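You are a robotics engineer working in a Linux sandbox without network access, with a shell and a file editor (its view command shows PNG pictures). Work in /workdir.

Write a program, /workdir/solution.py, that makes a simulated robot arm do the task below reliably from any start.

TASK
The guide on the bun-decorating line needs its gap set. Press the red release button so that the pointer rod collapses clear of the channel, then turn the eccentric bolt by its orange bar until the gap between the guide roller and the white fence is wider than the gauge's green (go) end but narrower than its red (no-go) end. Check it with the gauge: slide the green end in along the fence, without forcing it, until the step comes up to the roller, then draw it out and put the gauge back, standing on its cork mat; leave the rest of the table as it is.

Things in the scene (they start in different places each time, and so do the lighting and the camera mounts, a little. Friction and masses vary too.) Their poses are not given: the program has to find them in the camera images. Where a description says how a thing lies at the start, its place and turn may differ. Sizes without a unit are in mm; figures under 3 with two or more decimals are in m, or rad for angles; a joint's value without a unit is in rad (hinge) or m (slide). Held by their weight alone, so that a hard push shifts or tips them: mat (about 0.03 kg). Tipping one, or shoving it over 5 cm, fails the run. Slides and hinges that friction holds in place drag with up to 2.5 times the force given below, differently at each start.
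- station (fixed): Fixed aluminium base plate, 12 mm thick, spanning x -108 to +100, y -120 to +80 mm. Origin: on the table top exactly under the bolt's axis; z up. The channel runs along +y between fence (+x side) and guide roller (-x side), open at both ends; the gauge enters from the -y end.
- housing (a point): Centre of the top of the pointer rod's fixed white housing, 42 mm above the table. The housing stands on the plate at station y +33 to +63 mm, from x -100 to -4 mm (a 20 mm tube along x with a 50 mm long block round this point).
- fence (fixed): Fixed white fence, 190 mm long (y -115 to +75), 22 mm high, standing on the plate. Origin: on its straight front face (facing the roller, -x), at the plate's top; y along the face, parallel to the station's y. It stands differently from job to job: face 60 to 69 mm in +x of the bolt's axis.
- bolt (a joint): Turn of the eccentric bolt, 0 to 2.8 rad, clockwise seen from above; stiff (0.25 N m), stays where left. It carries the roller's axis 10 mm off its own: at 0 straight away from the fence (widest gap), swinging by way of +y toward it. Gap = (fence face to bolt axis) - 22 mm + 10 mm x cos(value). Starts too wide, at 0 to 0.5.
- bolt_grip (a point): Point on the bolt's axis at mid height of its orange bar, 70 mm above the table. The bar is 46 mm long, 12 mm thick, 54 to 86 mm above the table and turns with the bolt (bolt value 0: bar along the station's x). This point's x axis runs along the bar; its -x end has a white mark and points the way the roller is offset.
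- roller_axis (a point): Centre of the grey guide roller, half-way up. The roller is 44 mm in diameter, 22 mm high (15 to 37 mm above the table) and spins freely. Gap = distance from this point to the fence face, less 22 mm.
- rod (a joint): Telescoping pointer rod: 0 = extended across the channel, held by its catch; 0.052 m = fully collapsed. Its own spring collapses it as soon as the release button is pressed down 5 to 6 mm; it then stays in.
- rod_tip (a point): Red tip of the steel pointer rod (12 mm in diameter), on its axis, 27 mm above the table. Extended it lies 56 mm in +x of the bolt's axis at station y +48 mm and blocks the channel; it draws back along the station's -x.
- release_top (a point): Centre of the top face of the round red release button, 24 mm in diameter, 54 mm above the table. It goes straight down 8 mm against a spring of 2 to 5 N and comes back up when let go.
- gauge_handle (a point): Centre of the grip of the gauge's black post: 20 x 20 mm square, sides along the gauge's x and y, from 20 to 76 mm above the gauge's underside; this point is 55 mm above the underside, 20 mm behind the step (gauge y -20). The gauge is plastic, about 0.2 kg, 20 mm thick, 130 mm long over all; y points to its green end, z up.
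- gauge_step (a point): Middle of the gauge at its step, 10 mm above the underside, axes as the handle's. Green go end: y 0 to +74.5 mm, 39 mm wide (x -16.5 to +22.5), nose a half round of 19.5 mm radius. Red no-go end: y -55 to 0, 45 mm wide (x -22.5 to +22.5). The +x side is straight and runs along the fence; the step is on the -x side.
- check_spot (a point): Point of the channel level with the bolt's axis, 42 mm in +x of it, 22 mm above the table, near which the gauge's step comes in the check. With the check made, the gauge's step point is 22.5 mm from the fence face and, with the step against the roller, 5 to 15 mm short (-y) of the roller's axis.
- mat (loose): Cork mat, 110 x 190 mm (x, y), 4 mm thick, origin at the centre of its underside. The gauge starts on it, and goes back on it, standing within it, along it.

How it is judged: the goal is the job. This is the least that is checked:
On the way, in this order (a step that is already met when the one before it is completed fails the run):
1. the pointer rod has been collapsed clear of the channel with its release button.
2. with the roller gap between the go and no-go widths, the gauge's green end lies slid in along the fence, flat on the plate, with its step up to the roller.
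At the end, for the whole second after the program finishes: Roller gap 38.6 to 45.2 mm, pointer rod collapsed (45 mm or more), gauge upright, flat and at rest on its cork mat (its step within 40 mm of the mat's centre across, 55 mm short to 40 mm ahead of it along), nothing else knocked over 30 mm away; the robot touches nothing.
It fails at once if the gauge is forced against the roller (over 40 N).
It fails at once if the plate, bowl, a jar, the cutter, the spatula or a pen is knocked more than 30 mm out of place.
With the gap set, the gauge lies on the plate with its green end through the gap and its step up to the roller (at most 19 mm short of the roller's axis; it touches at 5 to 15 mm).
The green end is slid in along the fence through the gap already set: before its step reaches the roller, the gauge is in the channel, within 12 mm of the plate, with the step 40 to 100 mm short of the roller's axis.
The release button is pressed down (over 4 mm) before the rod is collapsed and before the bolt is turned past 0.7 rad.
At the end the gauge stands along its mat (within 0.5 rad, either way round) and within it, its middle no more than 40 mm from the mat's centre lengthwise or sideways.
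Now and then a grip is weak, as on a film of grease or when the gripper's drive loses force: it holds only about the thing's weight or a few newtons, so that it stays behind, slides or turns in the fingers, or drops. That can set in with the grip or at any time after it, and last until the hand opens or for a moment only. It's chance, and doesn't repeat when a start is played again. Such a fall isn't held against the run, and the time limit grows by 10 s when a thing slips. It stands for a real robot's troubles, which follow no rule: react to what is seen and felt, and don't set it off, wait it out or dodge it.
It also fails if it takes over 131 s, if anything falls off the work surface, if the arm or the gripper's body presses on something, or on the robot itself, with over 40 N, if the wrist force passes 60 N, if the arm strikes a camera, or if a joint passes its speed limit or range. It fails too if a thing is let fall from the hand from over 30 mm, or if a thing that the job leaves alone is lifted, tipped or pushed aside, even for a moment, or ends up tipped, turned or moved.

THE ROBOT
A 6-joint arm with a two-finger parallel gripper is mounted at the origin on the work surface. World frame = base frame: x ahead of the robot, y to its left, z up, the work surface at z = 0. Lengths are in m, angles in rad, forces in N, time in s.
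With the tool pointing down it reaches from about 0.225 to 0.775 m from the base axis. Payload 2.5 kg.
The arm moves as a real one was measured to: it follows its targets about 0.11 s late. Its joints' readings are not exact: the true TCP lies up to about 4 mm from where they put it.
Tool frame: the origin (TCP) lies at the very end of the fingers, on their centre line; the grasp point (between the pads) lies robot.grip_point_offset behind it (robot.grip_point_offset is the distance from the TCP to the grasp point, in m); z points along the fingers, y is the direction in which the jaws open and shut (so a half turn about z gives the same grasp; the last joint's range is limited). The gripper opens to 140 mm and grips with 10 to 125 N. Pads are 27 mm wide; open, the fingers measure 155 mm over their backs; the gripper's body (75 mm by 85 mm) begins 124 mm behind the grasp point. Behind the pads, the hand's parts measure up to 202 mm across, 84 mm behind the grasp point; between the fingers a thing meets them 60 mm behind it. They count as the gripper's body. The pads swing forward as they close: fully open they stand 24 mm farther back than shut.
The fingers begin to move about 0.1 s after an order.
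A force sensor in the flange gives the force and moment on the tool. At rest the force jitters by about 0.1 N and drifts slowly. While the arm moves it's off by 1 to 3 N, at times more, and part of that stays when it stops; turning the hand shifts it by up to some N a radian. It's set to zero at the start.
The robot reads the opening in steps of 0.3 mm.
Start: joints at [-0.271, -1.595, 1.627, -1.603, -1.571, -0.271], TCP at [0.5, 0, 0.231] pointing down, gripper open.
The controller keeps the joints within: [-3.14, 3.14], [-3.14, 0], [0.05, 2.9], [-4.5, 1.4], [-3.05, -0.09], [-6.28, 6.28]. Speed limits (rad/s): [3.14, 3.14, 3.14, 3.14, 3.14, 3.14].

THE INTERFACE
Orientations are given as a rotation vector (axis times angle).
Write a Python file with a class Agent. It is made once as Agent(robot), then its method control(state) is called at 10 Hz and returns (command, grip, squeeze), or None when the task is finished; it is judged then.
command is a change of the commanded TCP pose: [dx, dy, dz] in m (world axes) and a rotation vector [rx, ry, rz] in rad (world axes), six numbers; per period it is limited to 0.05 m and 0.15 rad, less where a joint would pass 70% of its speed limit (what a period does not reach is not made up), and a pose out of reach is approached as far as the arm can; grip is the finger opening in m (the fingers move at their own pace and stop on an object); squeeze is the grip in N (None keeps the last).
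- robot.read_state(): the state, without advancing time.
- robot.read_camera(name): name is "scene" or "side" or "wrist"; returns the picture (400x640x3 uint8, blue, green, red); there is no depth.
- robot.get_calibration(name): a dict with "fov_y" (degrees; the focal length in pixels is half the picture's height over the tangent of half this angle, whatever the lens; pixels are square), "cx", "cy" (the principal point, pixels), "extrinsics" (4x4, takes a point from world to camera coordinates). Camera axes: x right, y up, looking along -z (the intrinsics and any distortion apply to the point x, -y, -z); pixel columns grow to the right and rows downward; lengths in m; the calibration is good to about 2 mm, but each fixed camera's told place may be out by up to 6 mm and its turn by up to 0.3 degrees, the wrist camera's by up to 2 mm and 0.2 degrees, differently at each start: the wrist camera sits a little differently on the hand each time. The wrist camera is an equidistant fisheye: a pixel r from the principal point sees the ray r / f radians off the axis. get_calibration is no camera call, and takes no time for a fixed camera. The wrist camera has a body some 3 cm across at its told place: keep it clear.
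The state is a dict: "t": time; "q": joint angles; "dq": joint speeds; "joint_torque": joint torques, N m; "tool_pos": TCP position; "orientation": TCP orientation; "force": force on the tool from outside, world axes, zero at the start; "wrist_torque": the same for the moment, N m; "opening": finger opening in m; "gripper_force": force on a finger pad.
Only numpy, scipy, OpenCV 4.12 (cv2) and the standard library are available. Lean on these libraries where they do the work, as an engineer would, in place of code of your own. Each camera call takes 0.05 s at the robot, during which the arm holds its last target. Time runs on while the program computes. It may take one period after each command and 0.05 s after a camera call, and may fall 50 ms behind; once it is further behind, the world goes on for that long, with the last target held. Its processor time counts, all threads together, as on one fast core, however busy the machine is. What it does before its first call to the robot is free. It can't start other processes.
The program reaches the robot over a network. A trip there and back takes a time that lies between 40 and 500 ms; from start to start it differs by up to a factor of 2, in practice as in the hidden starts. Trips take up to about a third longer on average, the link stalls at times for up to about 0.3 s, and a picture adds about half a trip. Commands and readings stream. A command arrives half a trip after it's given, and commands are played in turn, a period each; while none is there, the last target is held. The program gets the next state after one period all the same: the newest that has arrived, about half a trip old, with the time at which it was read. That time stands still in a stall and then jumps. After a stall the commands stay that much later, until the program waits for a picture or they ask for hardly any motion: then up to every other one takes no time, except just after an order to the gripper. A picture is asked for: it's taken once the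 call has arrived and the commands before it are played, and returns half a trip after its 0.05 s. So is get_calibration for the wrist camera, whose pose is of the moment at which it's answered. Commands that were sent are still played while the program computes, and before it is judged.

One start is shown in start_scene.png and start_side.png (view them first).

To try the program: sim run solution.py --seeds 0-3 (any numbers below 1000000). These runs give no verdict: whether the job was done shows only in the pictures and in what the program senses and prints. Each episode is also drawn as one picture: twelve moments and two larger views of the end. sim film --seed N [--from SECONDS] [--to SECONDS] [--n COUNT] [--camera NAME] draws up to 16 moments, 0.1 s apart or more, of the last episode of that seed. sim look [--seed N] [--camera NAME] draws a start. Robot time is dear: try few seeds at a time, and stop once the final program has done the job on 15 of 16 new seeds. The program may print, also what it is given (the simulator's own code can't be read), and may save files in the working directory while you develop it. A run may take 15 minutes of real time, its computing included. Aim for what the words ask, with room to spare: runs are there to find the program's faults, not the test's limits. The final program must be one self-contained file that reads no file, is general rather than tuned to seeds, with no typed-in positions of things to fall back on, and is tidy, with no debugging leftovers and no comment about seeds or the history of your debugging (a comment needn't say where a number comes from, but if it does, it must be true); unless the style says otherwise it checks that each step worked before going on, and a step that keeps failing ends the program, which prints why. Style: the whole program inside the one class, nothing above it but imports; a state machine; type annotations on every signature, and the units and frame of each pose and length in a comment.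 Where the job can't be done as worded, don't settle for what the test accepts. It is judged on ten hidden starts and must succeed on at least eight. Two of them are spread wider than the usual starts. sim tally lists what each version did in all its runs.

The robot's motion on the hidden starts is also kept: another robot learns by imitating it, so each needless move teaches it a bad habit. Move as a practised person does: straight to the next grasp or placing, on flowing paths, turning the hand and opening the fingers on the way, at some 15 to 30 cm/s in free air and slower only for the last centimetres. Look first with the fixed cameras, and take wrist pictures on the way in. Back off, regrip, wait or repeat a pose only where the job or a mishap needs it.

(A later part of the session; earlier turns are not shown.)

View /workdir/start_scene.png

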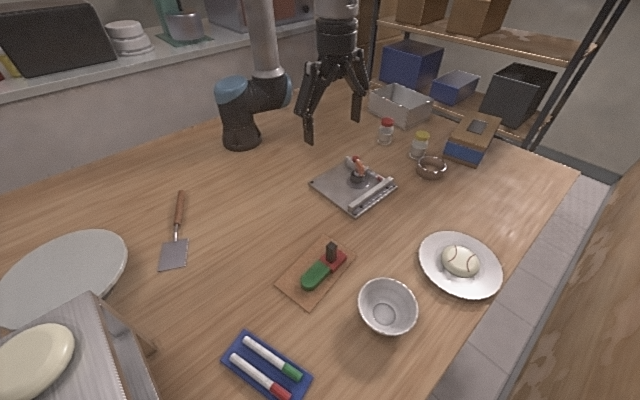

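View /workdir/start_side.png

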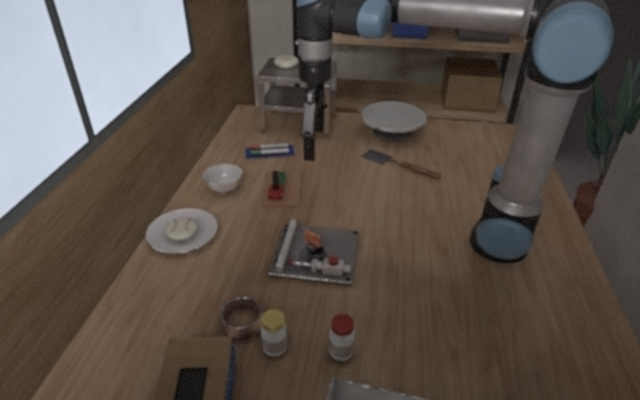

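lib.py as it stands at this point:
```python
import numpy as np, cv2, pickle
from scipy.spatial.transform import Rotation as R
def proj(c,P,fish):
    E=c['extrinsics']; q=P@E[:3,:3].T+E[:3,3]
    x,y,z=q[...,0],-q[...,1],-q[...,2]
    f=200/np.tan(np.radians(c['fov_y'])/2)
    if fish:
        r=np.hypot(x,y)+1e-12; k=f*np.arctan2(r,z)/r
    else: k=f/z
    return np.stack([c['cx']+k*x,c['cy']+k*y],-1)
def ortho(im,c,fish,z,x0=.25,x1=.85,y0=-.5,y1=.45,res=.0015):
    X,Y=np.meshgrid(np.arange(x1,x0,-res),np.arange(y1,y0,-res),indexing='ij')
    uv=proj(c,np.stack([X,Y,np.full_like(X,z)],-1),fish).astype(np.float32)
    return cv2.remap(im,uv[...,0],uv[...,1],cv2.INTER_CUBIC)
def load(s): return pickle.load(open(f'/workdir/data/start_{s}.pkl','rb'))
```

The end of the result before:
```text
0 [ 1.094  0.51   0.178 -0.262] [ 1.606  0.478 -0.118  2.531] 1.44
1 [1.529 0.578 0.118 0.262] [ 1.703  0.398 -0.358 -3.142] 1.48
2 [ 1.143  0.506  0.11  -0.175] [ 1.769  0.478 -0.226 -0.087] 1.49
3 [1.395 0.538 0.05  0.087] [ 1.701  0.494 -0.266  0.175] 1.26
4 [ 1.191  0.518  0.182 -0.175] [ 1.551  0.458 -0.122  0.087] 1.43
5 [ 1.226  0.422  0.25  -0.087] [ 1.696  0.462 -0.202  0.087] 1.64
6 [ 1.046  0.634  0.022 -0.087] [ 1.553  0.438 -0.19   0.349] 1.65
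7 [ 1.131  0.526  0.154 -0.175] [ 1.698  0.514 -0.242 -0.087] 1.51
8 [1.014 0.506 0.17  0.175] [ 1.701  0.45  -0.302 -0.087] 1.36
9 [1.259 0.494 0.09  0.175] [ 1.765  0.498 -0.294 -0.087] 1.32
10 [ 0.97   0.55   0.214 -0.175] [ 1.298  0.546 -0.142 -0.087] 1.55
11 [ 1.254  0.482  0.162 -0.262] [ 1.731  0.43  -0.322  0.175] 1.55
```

```bash
cd /workdir; cat > ren.py <<'E'
import re,os,sys
t=open('/workdir/out.txt').read()
for blk in re.split(r'(?=^seed \d+:)',t,flags=re.M):
    m=re.search(r'seed (\d+):.*?FILE (\w+)',blk,re.S)
    if m: os.rename(f'/workdir/data/tmp_{m[2]}.pkl',f'/workdir/data/{sys.argv[1]}_{m[1]}.pkl')
print(t)
E
sim run probe2.py --seeds 0,1,10 > out.txt; python3 ren.py close; python3 - <<'E'
import pickle,cv2,numpy as np
rows=[]
for s in (0,1,10):
    D=pickle.load(open(f'/workdir/data/close_{s}.pkl','rb'))
    rows.append(np.vstack([p[1] for p in D['pics'][1:]]))
    for p in D['pics']: print(p[0],p[2]['t'],np.round((p[2]['tool_pos']-p[4][:3])*1e3,2),np.round(p[2]['force'],2),p[2]['opening'])
cv2.imwrite('m.png',np.hstack(rows))
E
```

View /workdir/m.png

```text
seed 0: ran (17.75 s, 0.84 s of it while the program computed)
  peaks (forces smoothed over 0.04 s; joint_speed as a share of its limit): {'wrist_N': 1.09, 'joint_speed': 0.37}
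  printed:
    (np.float32(1.094469), np.float64(0.5100000000000003), np.float64(0.1780000000000006), np.float64(-0.2617993877991527)) (np.float32(1.6061449), np.float64(0.4780000000000003), np.float64(-0.11799999999999966), np.float64(2.5307274153917714)) 3.15
    FILE 88c59b
seed 1: ran (17.41 s, 0.68 s of it while the program computed)
  peaks (forces smoothed over 0.04 s; joint_speed as a share of its limit): {'wrist_N': 1.49, 'joint_speed': 0.35}
  printed:
    (np.float32(1.529122), np.float64(0.5780000000000004), np.float64(0.11800000000000055), np.float64(0.2617993877991456)) (np.float32(1.7026632), np.float64(0.39800000000000024), np.float64(-0.3579999999999999), np.float64(-3.141592653589793)) 2.5333
    FILE 3d3dbd
seed 10: ran (18.69 s, 0.88 s of it while the program computed)
  peaks (forces smoothed over 0.04 s; joint_speed as a share of its limit): {'wrist_N': 1.17, 'joint_speed': 0.36}
  printed:
    (np.float32(0.96989787), np.float64(0.5500000000000004), np.float64(0.21400000000000063), np.float64(-0.1745329251994363)) (np.float32(1.2980139), np.float64(0.5460000000000004), np.float64(-0.14199999999999968), np.float64(-0.08726646259971993)) 3.1583
    FILE 6421b2
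seed 0 drawn, picture: /workdir/pics/film_17_0.png
seed 1 drawn, picture: /workdir/pics/film_17_1.png
seed 10 drawn, picture: /workdir/pics/film_17_10.png
3 run

start 1.875 [-0.    0.01  0.  ] [-0.23  0.06  0.1 ] 0.140007
button 6.325 [-0.  0. -0.] [ 1.27 -0.71 -0.36] 0.0
bar 8.6333 [-0.    0.01 -0.  ] [ 0.99  0.12 -0.27] 0.049833
bar90 12.0917 [ 0.    0.01 -0.  ] [ 4.19 -7.01 -0.13] 0.049833
gauge 15.8333 [ 0.  0. -0.] [ 2.38 -1.16 -0.53] 0.060003
start 1.5083 [0. 0. 0.] [-0.03  0.07  0.32] 0.140007
button 5.0583 [ 0. -0. -0.] [0.79 0.95 0.8 ] 0.0
bar 6.9333 [-0.   -0.   -0.01] [ 0.92  1.73 -0.04] 0.049833
bar90 10.2833 [-0. -0. -0.] [-4.94  0.38 -0.24] 0.049833
gauge 15.5333 [ 0.  0. -0.] [ 0.18  0.08 -0.2 ] 0.060003
start 1.8917 [0. 0. 0.] [ 0.1  -0.11  0.32] 0.140007
button 6.5833 [-0.   -0.   -0.01] [-0.65  0.56 -0.27] 0.0
bar 8.65 [-0.   -0.01 -0.01] [-0.26  0.62  0.76] 0.049833
bar90 12.2333 [-0.  0. -0.] [ 1.28  1.15 -0.16] 0.049833
gauge 16.6917 [-0. -0. -0.] [ 0.09  0.65 -0.03] 0.060003
```

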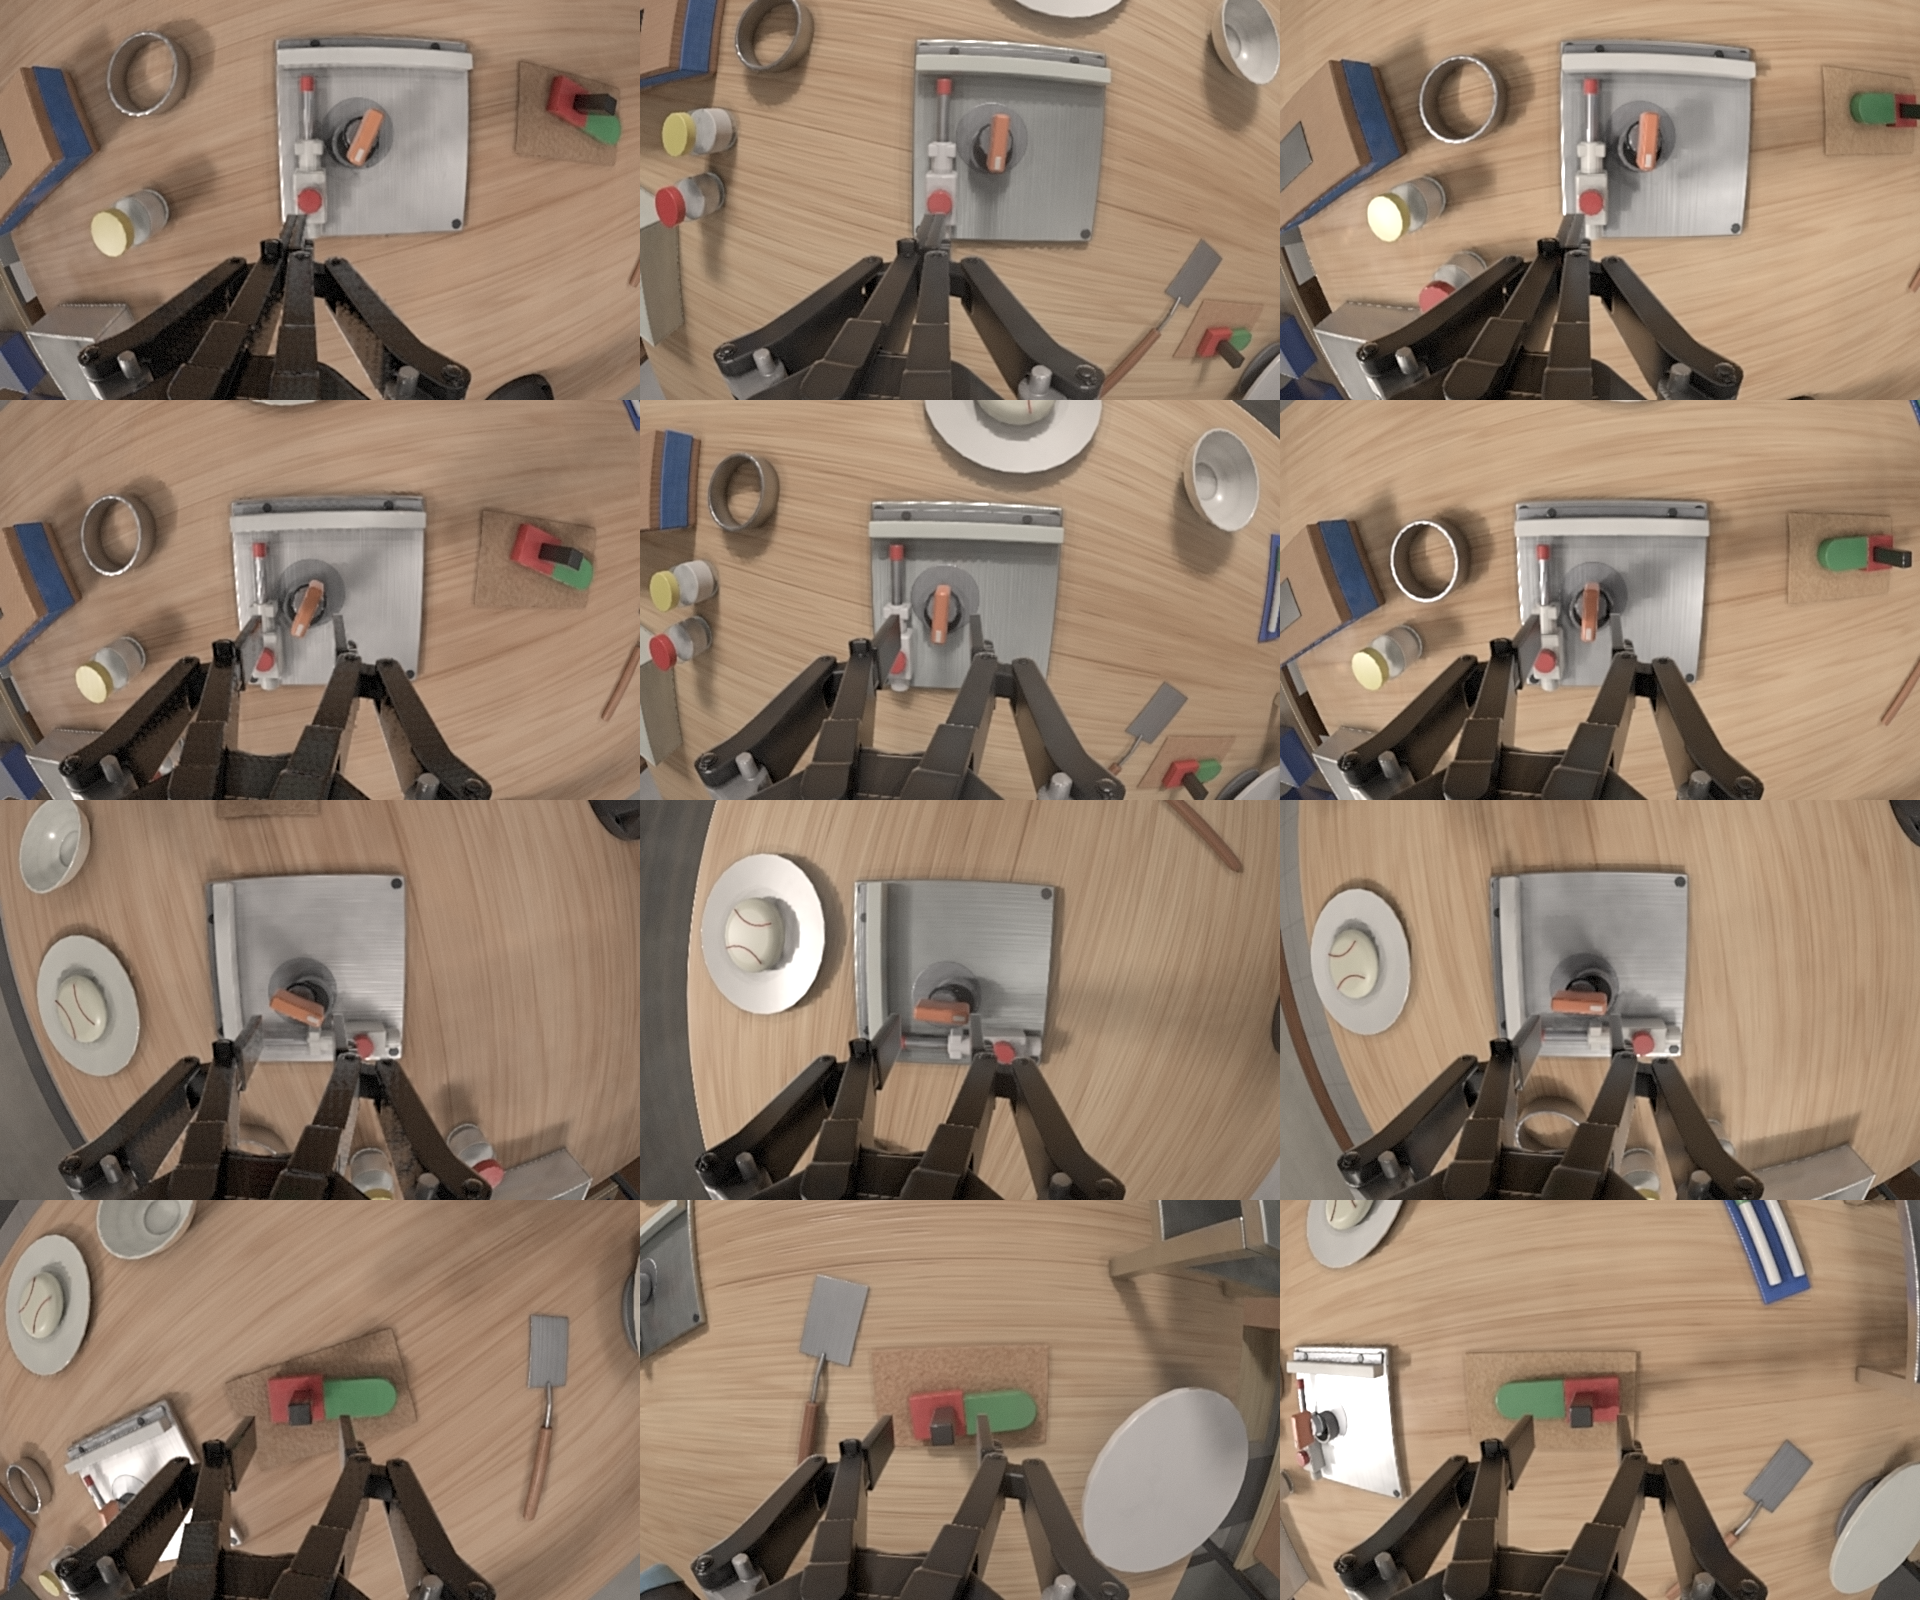

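```bash
cd /workdir; python3 - <<'E'
import pickle,cv2,numpy as np
rows=[]
for s in (0,1):
    D=pickle.load(open(f'/workdir/data/close_{s}.pkl','rb'))
    P=D['pics']
    rows.append(np.hstack([cv2.resize(P[1][1][25:255,260:490],None,fx=4,fy=4,interpolation=cv2.INTER_CUBIC),cv2.resize(P[3][1][55:285,195:425],None,fx=4,fy=4,interpolation=cv2.INTER_CUBIC)]))
cv2.imwrite('m.png',np.vstack(rows))
E
```

View /workdir/m.png

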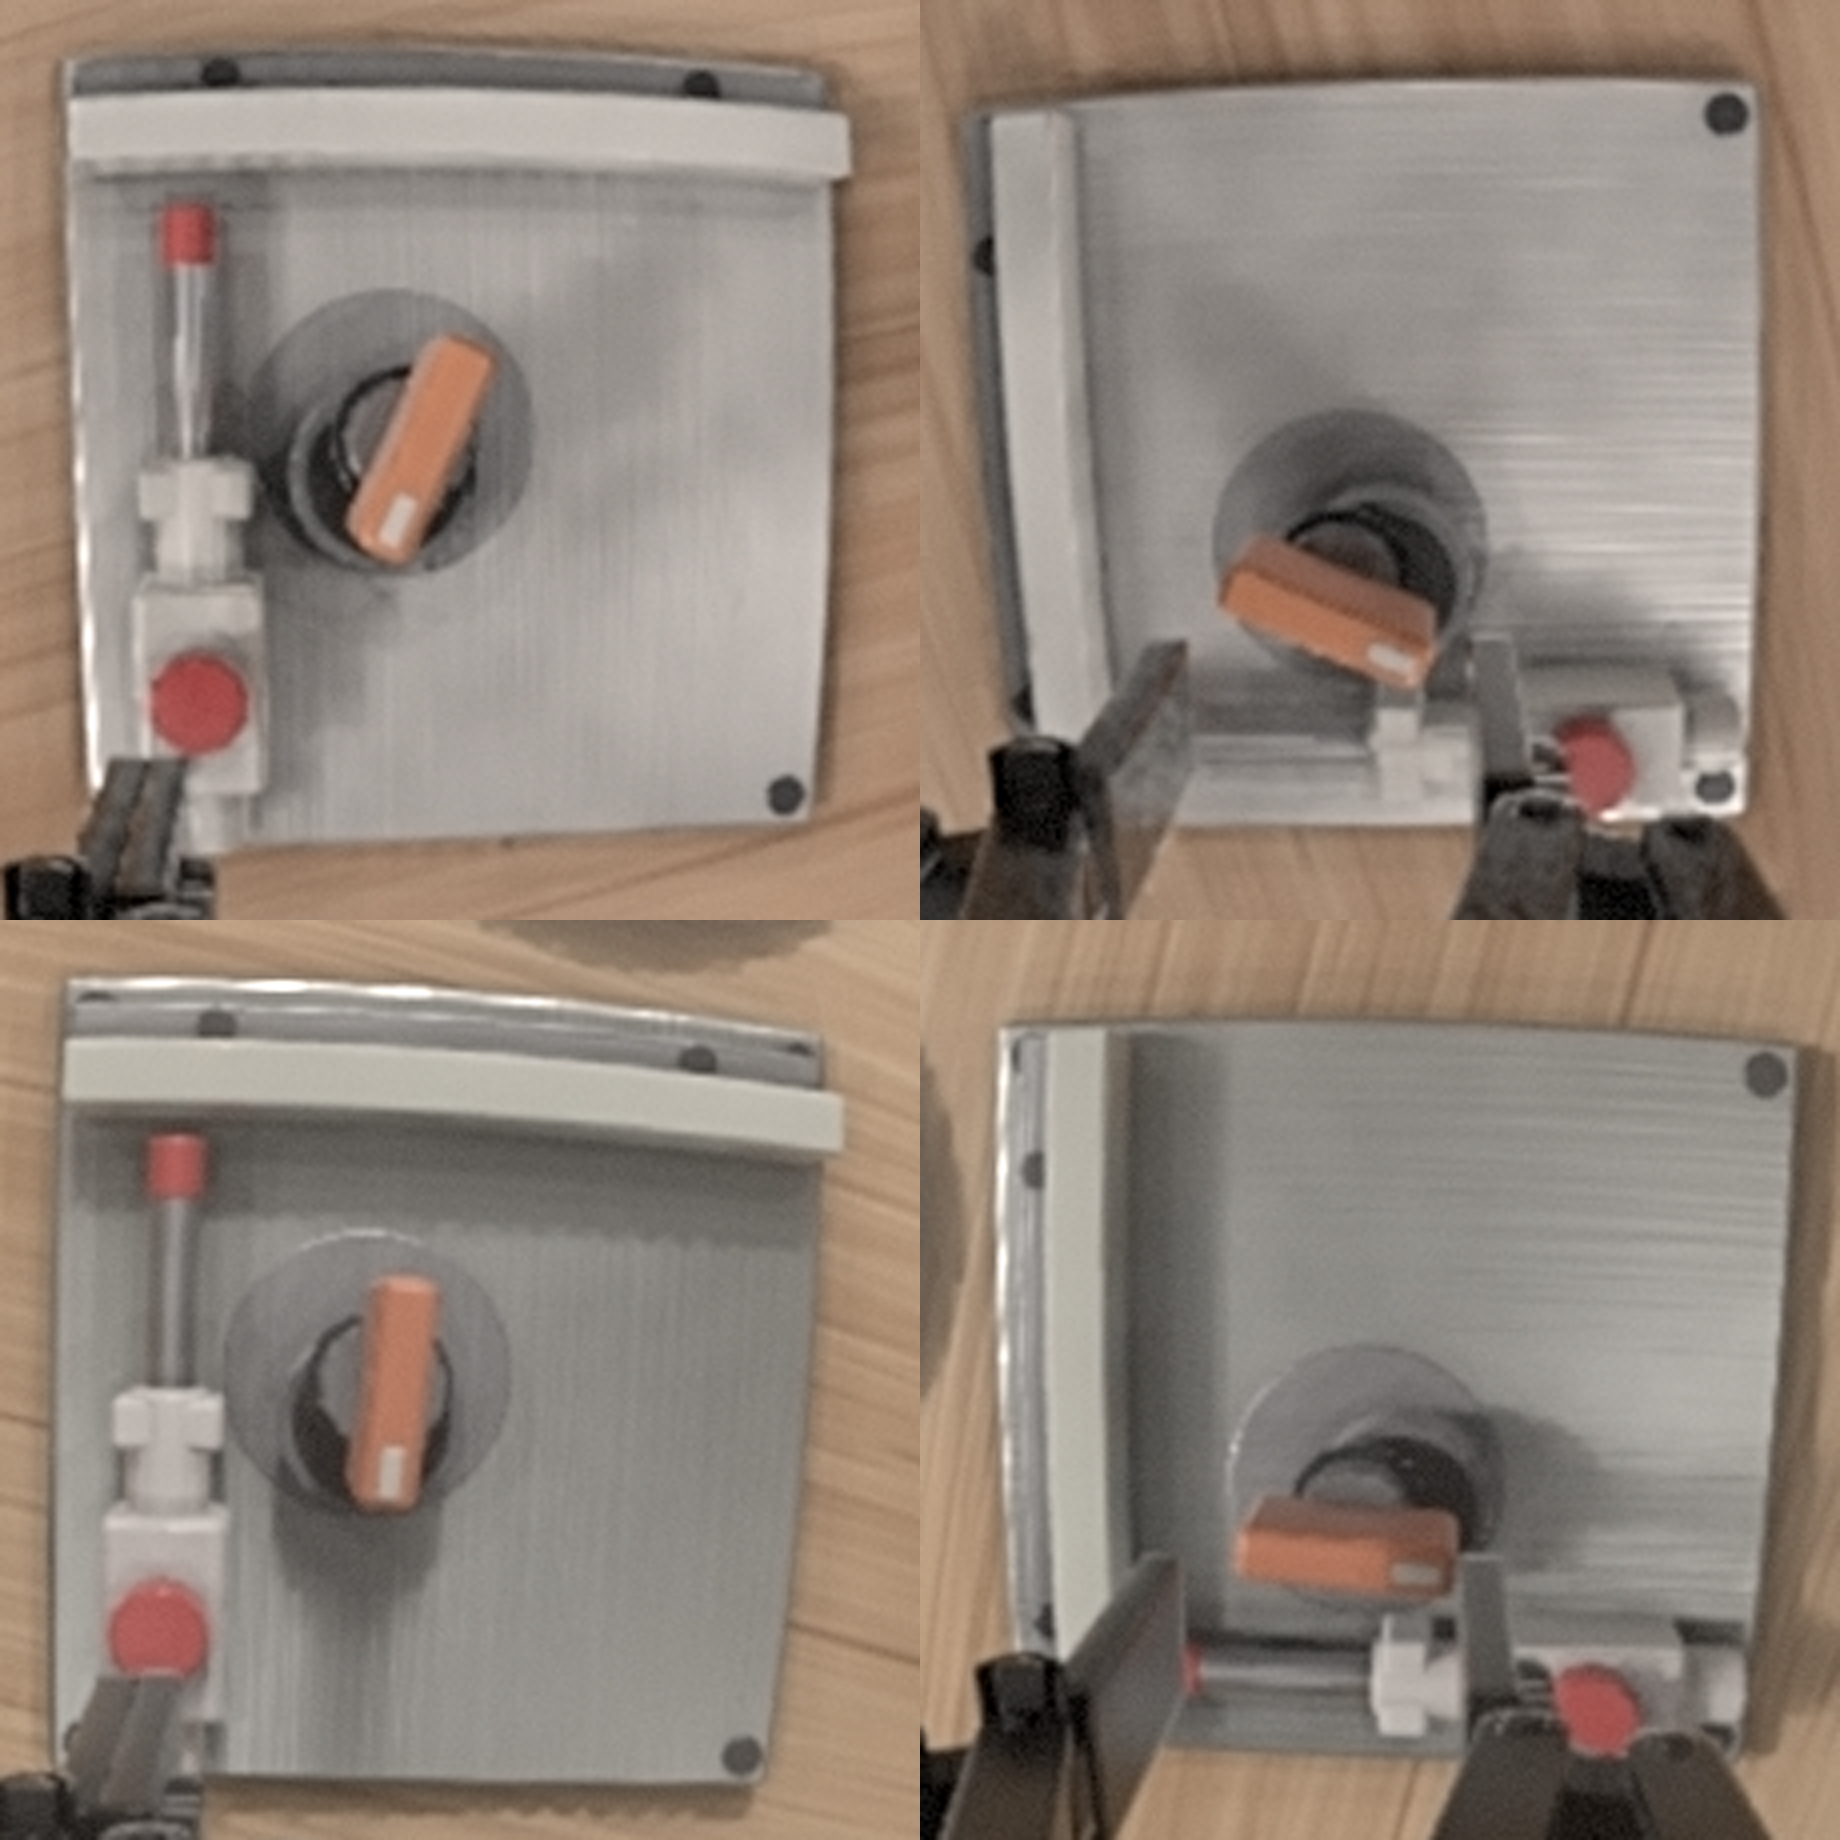

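```bash
cd /workdir; cat > fit.py <<'E'
import numpy as np, cv2, pickle
from scipy.spatial.transform import Rotation as R
from scipy.optimize import least_squares
from lib import proj
def pose(p=(0,0,0),rv=(0,0,0)):
    T=np.eye(4); T[:3,:3]=cv2.Rodrigues(np.array(rv,float))[0]; T[:3,3]=p; return T
def ap(T,P): return P@T[:3,:3].T+T[:3,3]
def outline(corners,step=.004,closed=True,margin=.002):
    c=np.array(corners,float); P=[];N=[]
    for a,b in zip(c,np.roll(c,-1,0)) if closed else zip(c[:-1],c[1:]):
        L=np.linalg.norm(b-a); t=(b-a)/L
        for s in np.linspace(margin,L-margin,max(2,int(L/step))): P.append(a+t*s);N.append([t[1],-t[0]])
    return np.hstack([P,N])
def rect(x0,x1,y0,y1,**k): return outline([(x0,y0),(x1,y0),(x1,y1),(x0,y1)],**k)
def arc(cx,cy,r,a0,a1,n):
    a=np.linspace(a0,a1,n,endpoint=False)+(a1-a0)/n/2; return np.c_[cx+r*np.cos(a),cy+r*np.sin(a),np.cos(a),np.sin(a)]
def fit(im,c,parts,poses,x0,sig,reaches=(10,5,2.5,2.5),draw=None):
    f=cv2.GaussianBlur(im.astype(np.float32),(0,0),.8)
    cam=np.linalg.inv(c['extrinsics'])[:3,3]; x=np.array(x0,float); x0=x.copy(); sig=np.array(sig)
    for reach in reaches:
        loc=[];tg=[];nn=[];ok=[]
        for (o,z0,z1,cue,thr),T in zip(parts,poses(x)):
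            e=ap(np.linalg.inv(T),cam)
            facing=((e[:2]-o[:,:2])*o[:,2:]).sum(1)>0
            P=np.c_[o[:,:2],np.where(facing,z0,z1)]
            t3=np.c_[-o[:,3],o[:,2],np.zeros(len(o))]
            uv=proj(c,ap(T,P),True); t=proj(c,ap(T,P+t3*1e-4),True)-uv
            t/=np.linalg.norm(t,axis=1)[:,None]; n=np.c_[-t[:,1],t[:,0]]
            s=np.arange(-reach-1,reach+1.01,.5)
            prof=0
            for k in (-1,0,1):
                g=(uv[:,None]+s[None,:,None]*n[:,None]+k*t[:,None]).astype(np.float32)
                prof=prof+cv2.remap(f,g[...,0],g[...,1],cv2.INTER_LINEAR,borderMode=cv2.BORDER_REPLICATE)@np.array(cue)/3
            d=prof[:,:-2]-prof[:,2:]; i=d[:,1:-1].argmax(1)+1; r=np.arange(len(d))
            a,b,cc=d[r,i-1],d[r,i],d[r,i+1]
            off=s[1:-1][i]+.25*(a-cc)/np.minimum(a-2*b+cc,-1e-6)
            g=(b>thr)&(b>=a)&(b>=cc)
            loc.append(P[g]);tg.append((uv+off[:,None]*n)[g]);nn.append(n[g]);ok.append(g)
        TG=np.vstack(tg);NN=np.vstack(nn)
        def err(x): return ((proj(c,np.vstack([ap(T,P) for T,P in zip(poses(x),loc)]),True)-TG)*NN).sum(1)
        sc=max(.5,reach/5)
        def res(x):
            e=err(x); return np.r_[np.sign(e)*sc*np.sqrt(np.log1p((e/sc)**2))/.7,(x-x0)/sig]
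        x=least_squares(res,x,x_scale=sig,max_nfev=8).x
    e=err(x); es=np.split(e,np.cumsum([len(l) for l in loc])[:-1])
    if draw is not None:
        for T,P,t in zip(poses(x),loc,tg):
            for u in proj(c,ap(T,P),True): cv2.circle(draw,tuple(((u+.5)*4).astype(int)),1,(0,255,0),-1)
            for u in t: cv2.circle(draw,tuple(((u+.5)*4).astype(int)),1,(255,0,0),-1)
    return x,[(round(np.sum(abs(k)<1)/len(g),2),round(-np.median(k),2) if len(k) else 0) for k,g in zip(es,ok)]
ST=[(rect(-.108,.1,-.12,.08,step=.008,margin=.006),0,.012,(1,0,-1),4),(rect(-.023,.023,-.006,.006,step=.002),.054,.086,(-1,0,1),8),(arc(0,0,.012,0,2*np.pi,24),.048,.054,(1,-2,1),8)]
def stposes(x):
    S=pose(x[:3],(0,0,x[3]))@pose(rv=(x[7],x[8],0))
    return [S,S@pose(rv=(0,0,-x[4])),S@pose((x[5],x[6],0))]
if __name__=='__main__':
  np.set_printoptions(suppress=True,linewidth=200)
  out=[]
  for s in (0,1,10):
    D=pickle.load(open(f'/workdir/data/close_{s}.pkl','rb')); st=D['st']; x=np.array([st[1],st[2],0,st[3],.25,-.062,.048,0,0]); row=[]
    for p in D['pics'][1:4]:
        dr=cv2.resize(p[1],None,fx=4,fy=4,interpolation=cv2.INTER_CUBIC)
        x[7:]=0
        x,q=fit(p[1],p[3],ST,stposes,x,[.01,.01,.01,.1,.5,.01,.01,.005,.005],draw=dr)
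        print(s,p[0],np.round(x*1e3,1),[(float(a),float(b)) for a,b in q])
        row.append(dr[100:1150,800:1950])
    out.append(np.hstack(row[:2]))
  cv2.imwrite('m.png',np.vstack(out[:2]))
E
python3 fit.py
```

View /workdir/m.png

```text
0 button [ 510.3  173.2   -5.2 -233.   408.7  -60.    49.    -6.3    3.8] [(0.89, 0.04), (0.67, -0.23), (0.42, -0.26)]
0 bar [ 510.   173.    -3.9 -235.5  427.1  -57.2   49.2   -5.1    3.4] [(0.73, 0.06), (0.78, -0.31), (0.5, -0.03)]
0 bar90 [ 512.2  174.1   -4.4 -236.6  464.3  -56.2   48.3   -3.4    2.5] [(0.79, 0.0), (0.62, -0.08), (0.46, -0.25)]
1 button [574.2 118.6  -5.5 229.2  43.1 -58.8  47.5   0.9   6.7] [(0.89, -0.02), (0.52, -0.18), (0.5, -0.69)]
1 bar [574.1 118.3  -5.1 230.4  79.7 -57.9  48.9   1.7   2.7] [(0.72, 0.02), (0.79, -0.42), (0.42, 0.08)]
1 bar90 [577.7 118.8  -6.1 229.8  88.1 -57.1  49.5   1.8  -0.7] [(0.59, 0.0), (0.41, -0.05), (0.5, -0.13)]
10 button [ 547.3  207.2   -6.5 -168.1   54.3  -59.8   49.2   -5.8    1.2] [(0.92, -0.01), (0.74, -0.33), (0.46, -0.8)]
10 bar [ 547.3  207.1   -5.6 -165.8   90.8  -58.3   50.4   -4.7    0.2] [(0.72, 0.0), (0.83, 0.11), (0.38, -0.68)]
10 bar90 [ 550.3  206.3   -6.7 -170.4   98.3  -60.2   47.8   -4.9   -0.5] [(0.86, -0.02), (0.72, -0.12), (0.46, -0.22)]
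```

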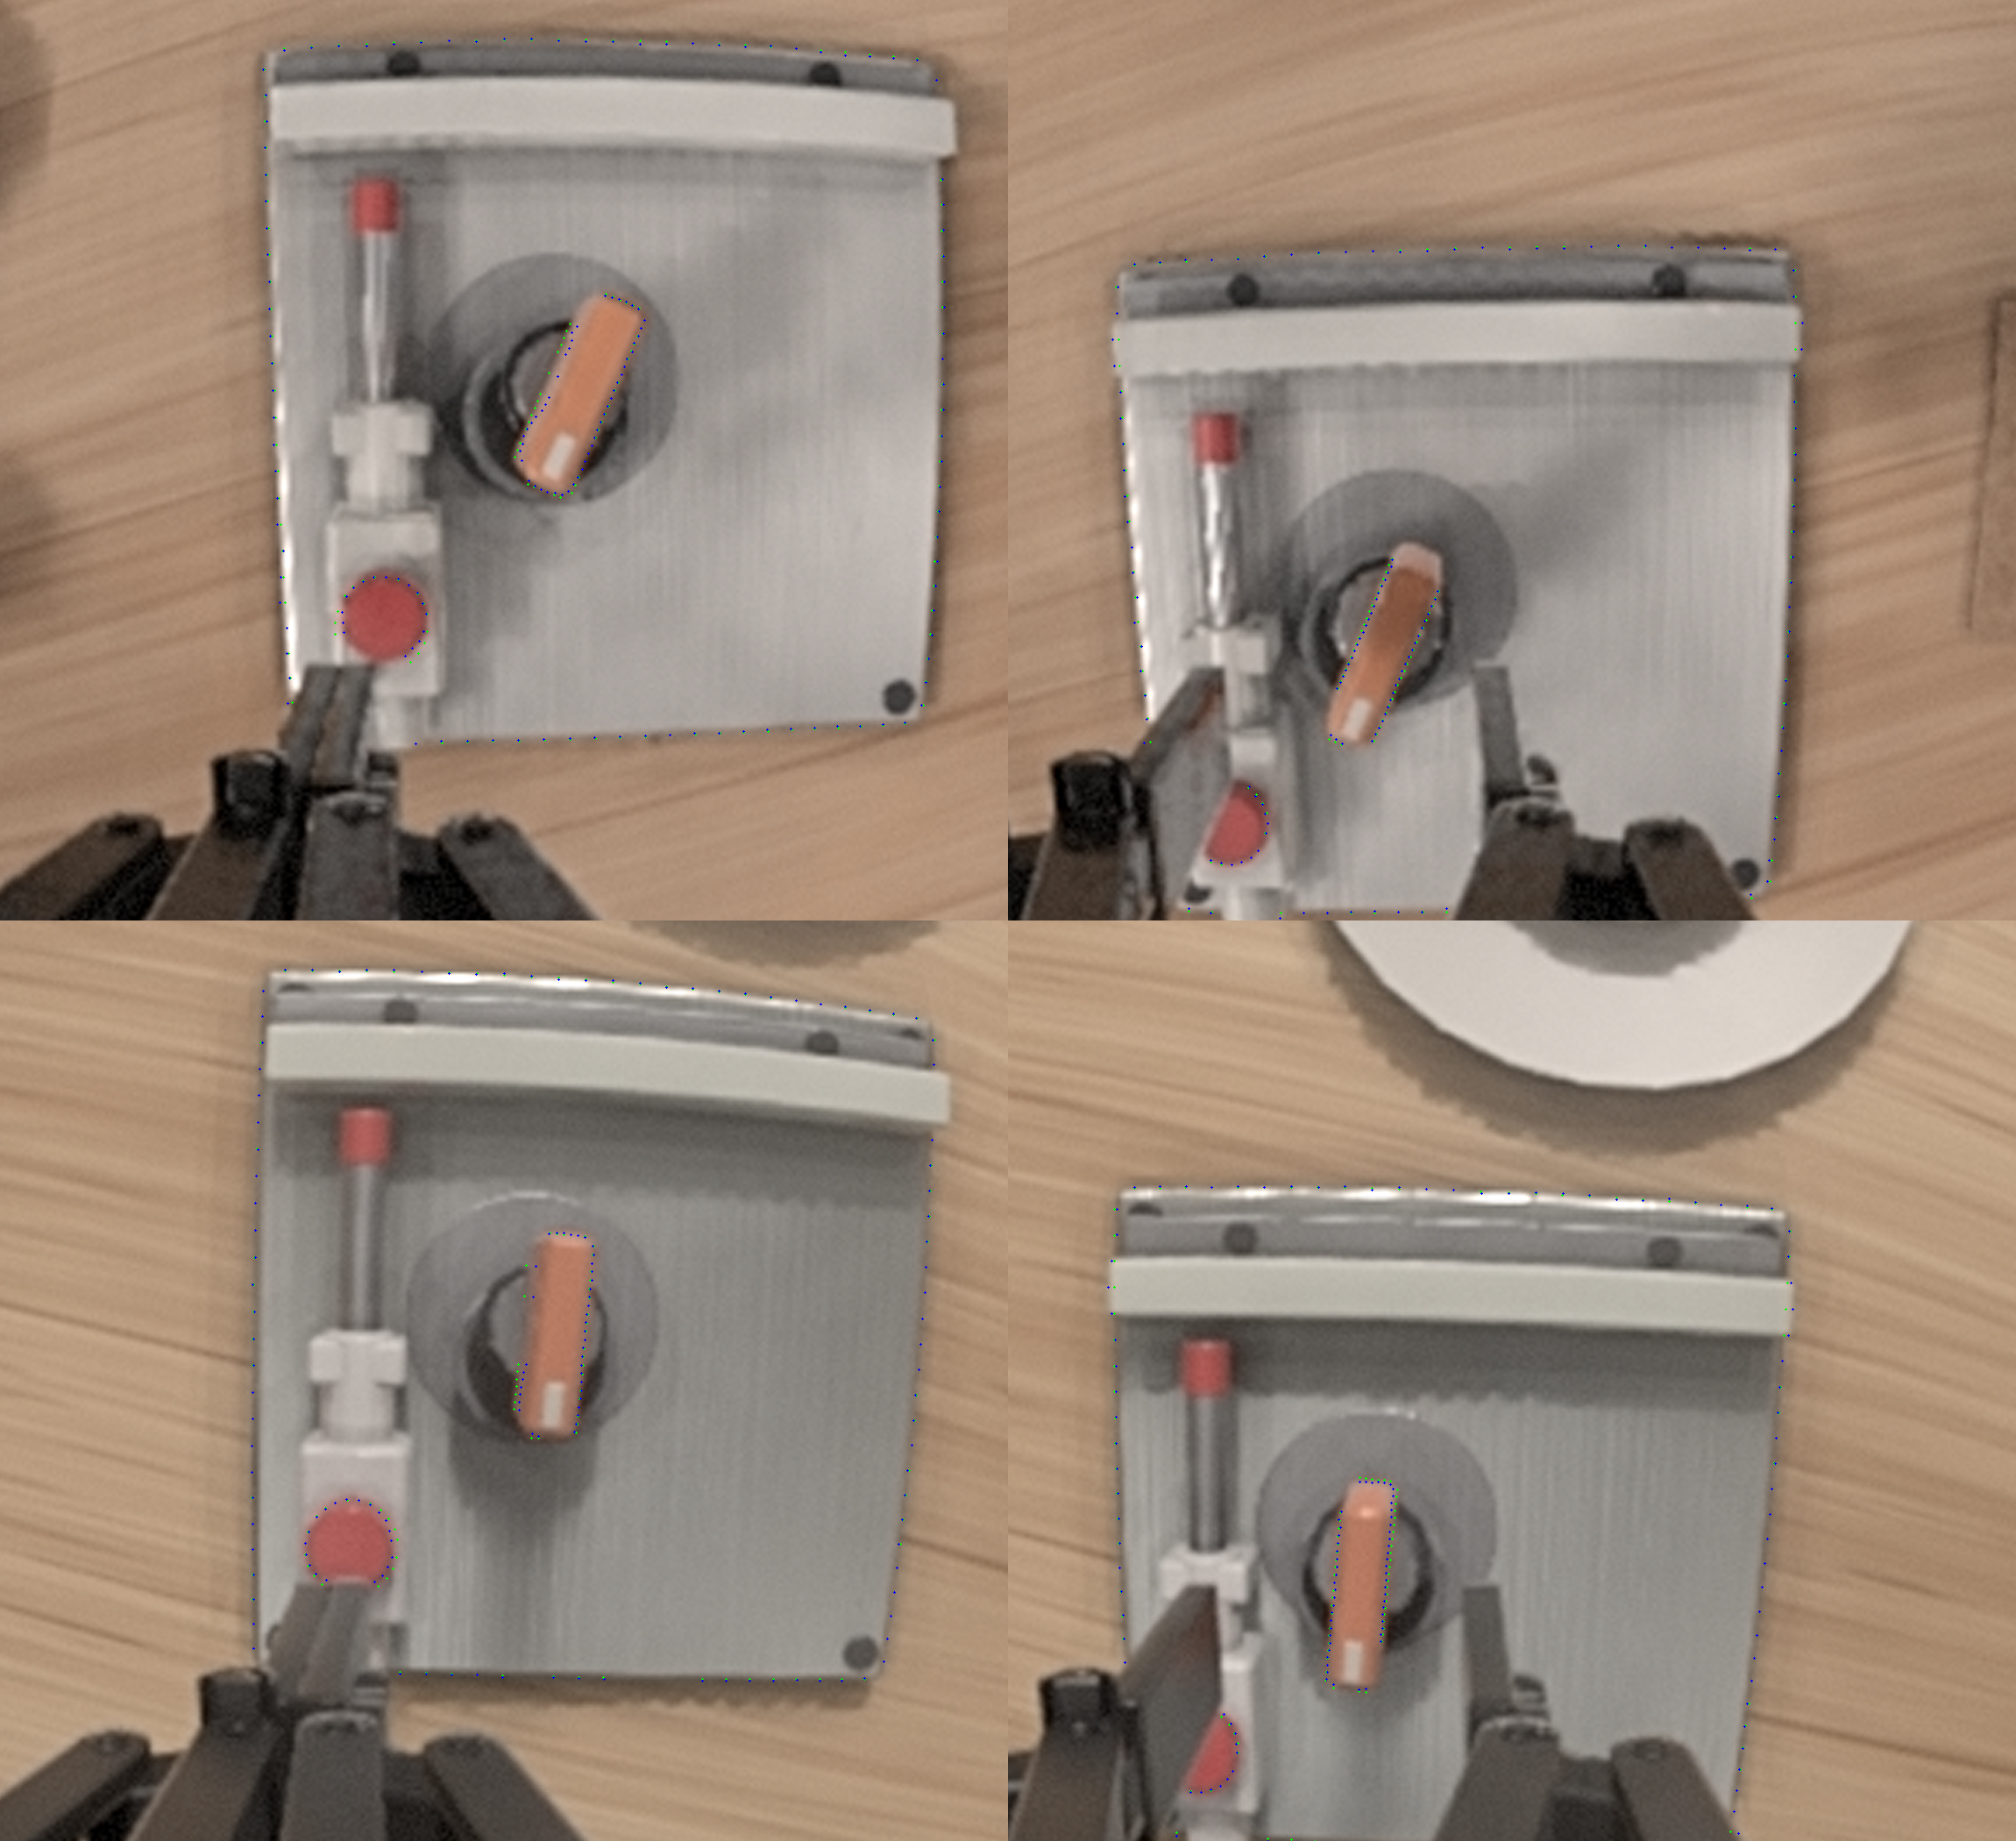

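```bash
cd /workdir; cat > tri.py <<'E'
from fit import *
from lib import load
np.set_printoptions(suppress=True,linewidth=200)
SC=[(arc(0,0,.0045,0,2*np.pi,16),.013,.013,(-.33,-.33,-.33),4)]
for s in (0,1,10):
    D=pickle.load(open(f'data/close_{s}.pkl','rb')); st=D['st']; x=np.array([st[1],st[2],0,st[3],.25,-.058,.048,0,0])
    p=D['pics'][1]; x,q=fit(p[1],p[3],ST,stposes,x,[.01,.01,.01,.1,.5,.01,.01,.005,.005]); S=stposes(x)[0]
    for name,part,x0,z in (('screw',SC,(-.1,-.112),.013),('button',[(arc(0,0,.012,0,2*np.pi,24),.054,.054,(1,-2,1),8)],(-.058,.048),.054)):
      obs=[]
      for p in D['pics'][:4]:
        y,q=fit(p[1],p[3],part,lambda y:[S@pose((y[0],y[1],0))],x0,[.01,.01],reaches=(5,4,3,2))
        obs.append((p[3],proj(p[3],ap(S,np.array([y[0],y[1],z])),True))); print(s,name,p[0],np.round(y*1e3,1),q)
      r=least_squares(lambda P:np.concatenate([proj(c,P,True)-u for c,u in obs[:3]]),ap(S,np.array([*x0,0])))
      print('  tri',np.round(r.x*1e3,1),np.round(r.fun,2))
ims=[]
for s in (0,1,2,5,6,8):
    im=load(s)['wrist']; ims.append(cv2.resize(np.hstack([im[210:300,120:210],im[210:300,385:475]]),None,fx=5,fy=5,interpolation=cv2.INTER_CUBIC))
cv2.imwrite('m.png',np.vstack([np.hstack(ims[i:i+2]) for i in (0,2,4)]))
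d=load(0); T=pose(d['st']['tool_pos'],d['st']['orientation']); print(np.linalg.inv(d['wrist_c']['extrinsics']@T))
for y in (.07,.0775,-.07,-.0775): print(proj(d['wrist_c'],ap(T,np.array([[.0135,y,-.024],[-.0135,y,-.024],[.0135,y,-.06]])),True).round(1).tolist())
E
python3 tri.py
```

View /workdir/m.png

```text
0 screw start [-101.  -109.5] [(np.float64(1.0), np.float64(0.25))]
0 screw button [ -99.2 -110.9] [(np.float64(0.69), np.float64(0.77))]
0 screw bar [ -98.4 -111.2] [(np.float64(0.88), np.float64(0.04))]
0 screw bar90 [ -97.8 -109.2] [(np.float64(0.56), np.float64(0.57))]
  tri [389.2  88.7  10.9] [ 0.51 -0.89  0.22 -0.07 -0.38  0.82]
0 button start [-59.6  49.2] [(np.float64(0.46), np.float64(-0.07))]
0 button button [-57.6  49.3] [(np.float64(0.54), np.float64(-0.52))]
0 button bar [-57.3  48.2] [(np.float64(0.5), np.float64(0.13))]
0 button bar90 [-55.1  49. ] [(np.float64(0.42), np.float64(-0.02))]
  tri [465.4 234.6  47.9] [ 0.48 -1.04  0.41  0.32 -0.56  0.43]
1 screw start [ -98.8 -108.7] [(np.float64(1.0), np.float64(0.44))]
1 screw button [ -98.7 -111.9] [(np.float64(0.62), np.float64(0.63))]
1 screw bar [-102.  -116.5] [(np.float64(0.25), np.float64(0.07))]
1 screw bar90 [ -95.6 -109.6] [(np.float64(0.56), np.float64(0.56))]
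  tri [505.3 -11.2  16.2] [ 1.   -0.8   1.79  0.83 -2.77 -0.51]
1 button start [-58.   48.7] [(np.float64(0.83), np.float64(-0.24))]
1 button button [-57.5  47.7] [(np.float64(0.75), np.float64(-0.55))]
1 button bar [-58.3  48.1] [(np.float64(0.33), np.float64(0.15))]
1 button bar90 [-53.9  46.7] [(np.float64(0.5), np.float64(0.1))]
  tri [507.9 152.1  50.6] [ 0.07 -0.44 -0.1   0.35 -0.02 -0.09]
10 screw start [-101.2 -109.1] [(np.float64(1.0), np.float64(0.32))]
10 screw button [ -99.7 -110.4] [(np.float64(0.62), np.float64(0.68))]
10 screw bar [ -98.7 -111. ] [(np.float64(0.81), np.float64(0.35))]
10 screw bar90 [ -96.1 -111.4] [(np.float64(0.56), np.float64(0.89))]
  tri [431.2 115.3   8.4] [ 0.59 -0.9   0.23 -0.09 -0.51  0.87]
10 button start [-60.   48.9] [(np.float64(0.54), np.float64(-0.08))]
10 button button [-57.7  47.3] [(np.float64(0.58), np.float64(-0.81))]
10 button bar [-58.   48.9] [(np.float64(0.67), np.float64(-0.17))]
10 button bar90 [-53.8  47.1] [(np.float64(0.71), np.float64(-0.31))]
  tri [498.6 264.3  49. ] [ 0.01 -1.22 -0.6   0.35  0.79  0.43]
[[ 0.00075583  0.97177566  0.2359057   0.07860943]
 [ 0.99999971 -0.0007124  -0.00026929  0.02024262]
 [-0.00009363  0.23590584 -0.97177591 -0.22372507]
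 [ 0.          0.          0.          1.        ]]
[[400.9, 220.5], [398.0, 258.0], [415.0, 240.4]]
[[411.9, 220.3], [408.6, 257.7], [427.8, 240.1]]
[[192.7, 219.4], [197.4, 255.7], [170.3, 237.9]]
[[183.0, 219.2], [188.0, 255.2], [159.5, 237.4]]
```

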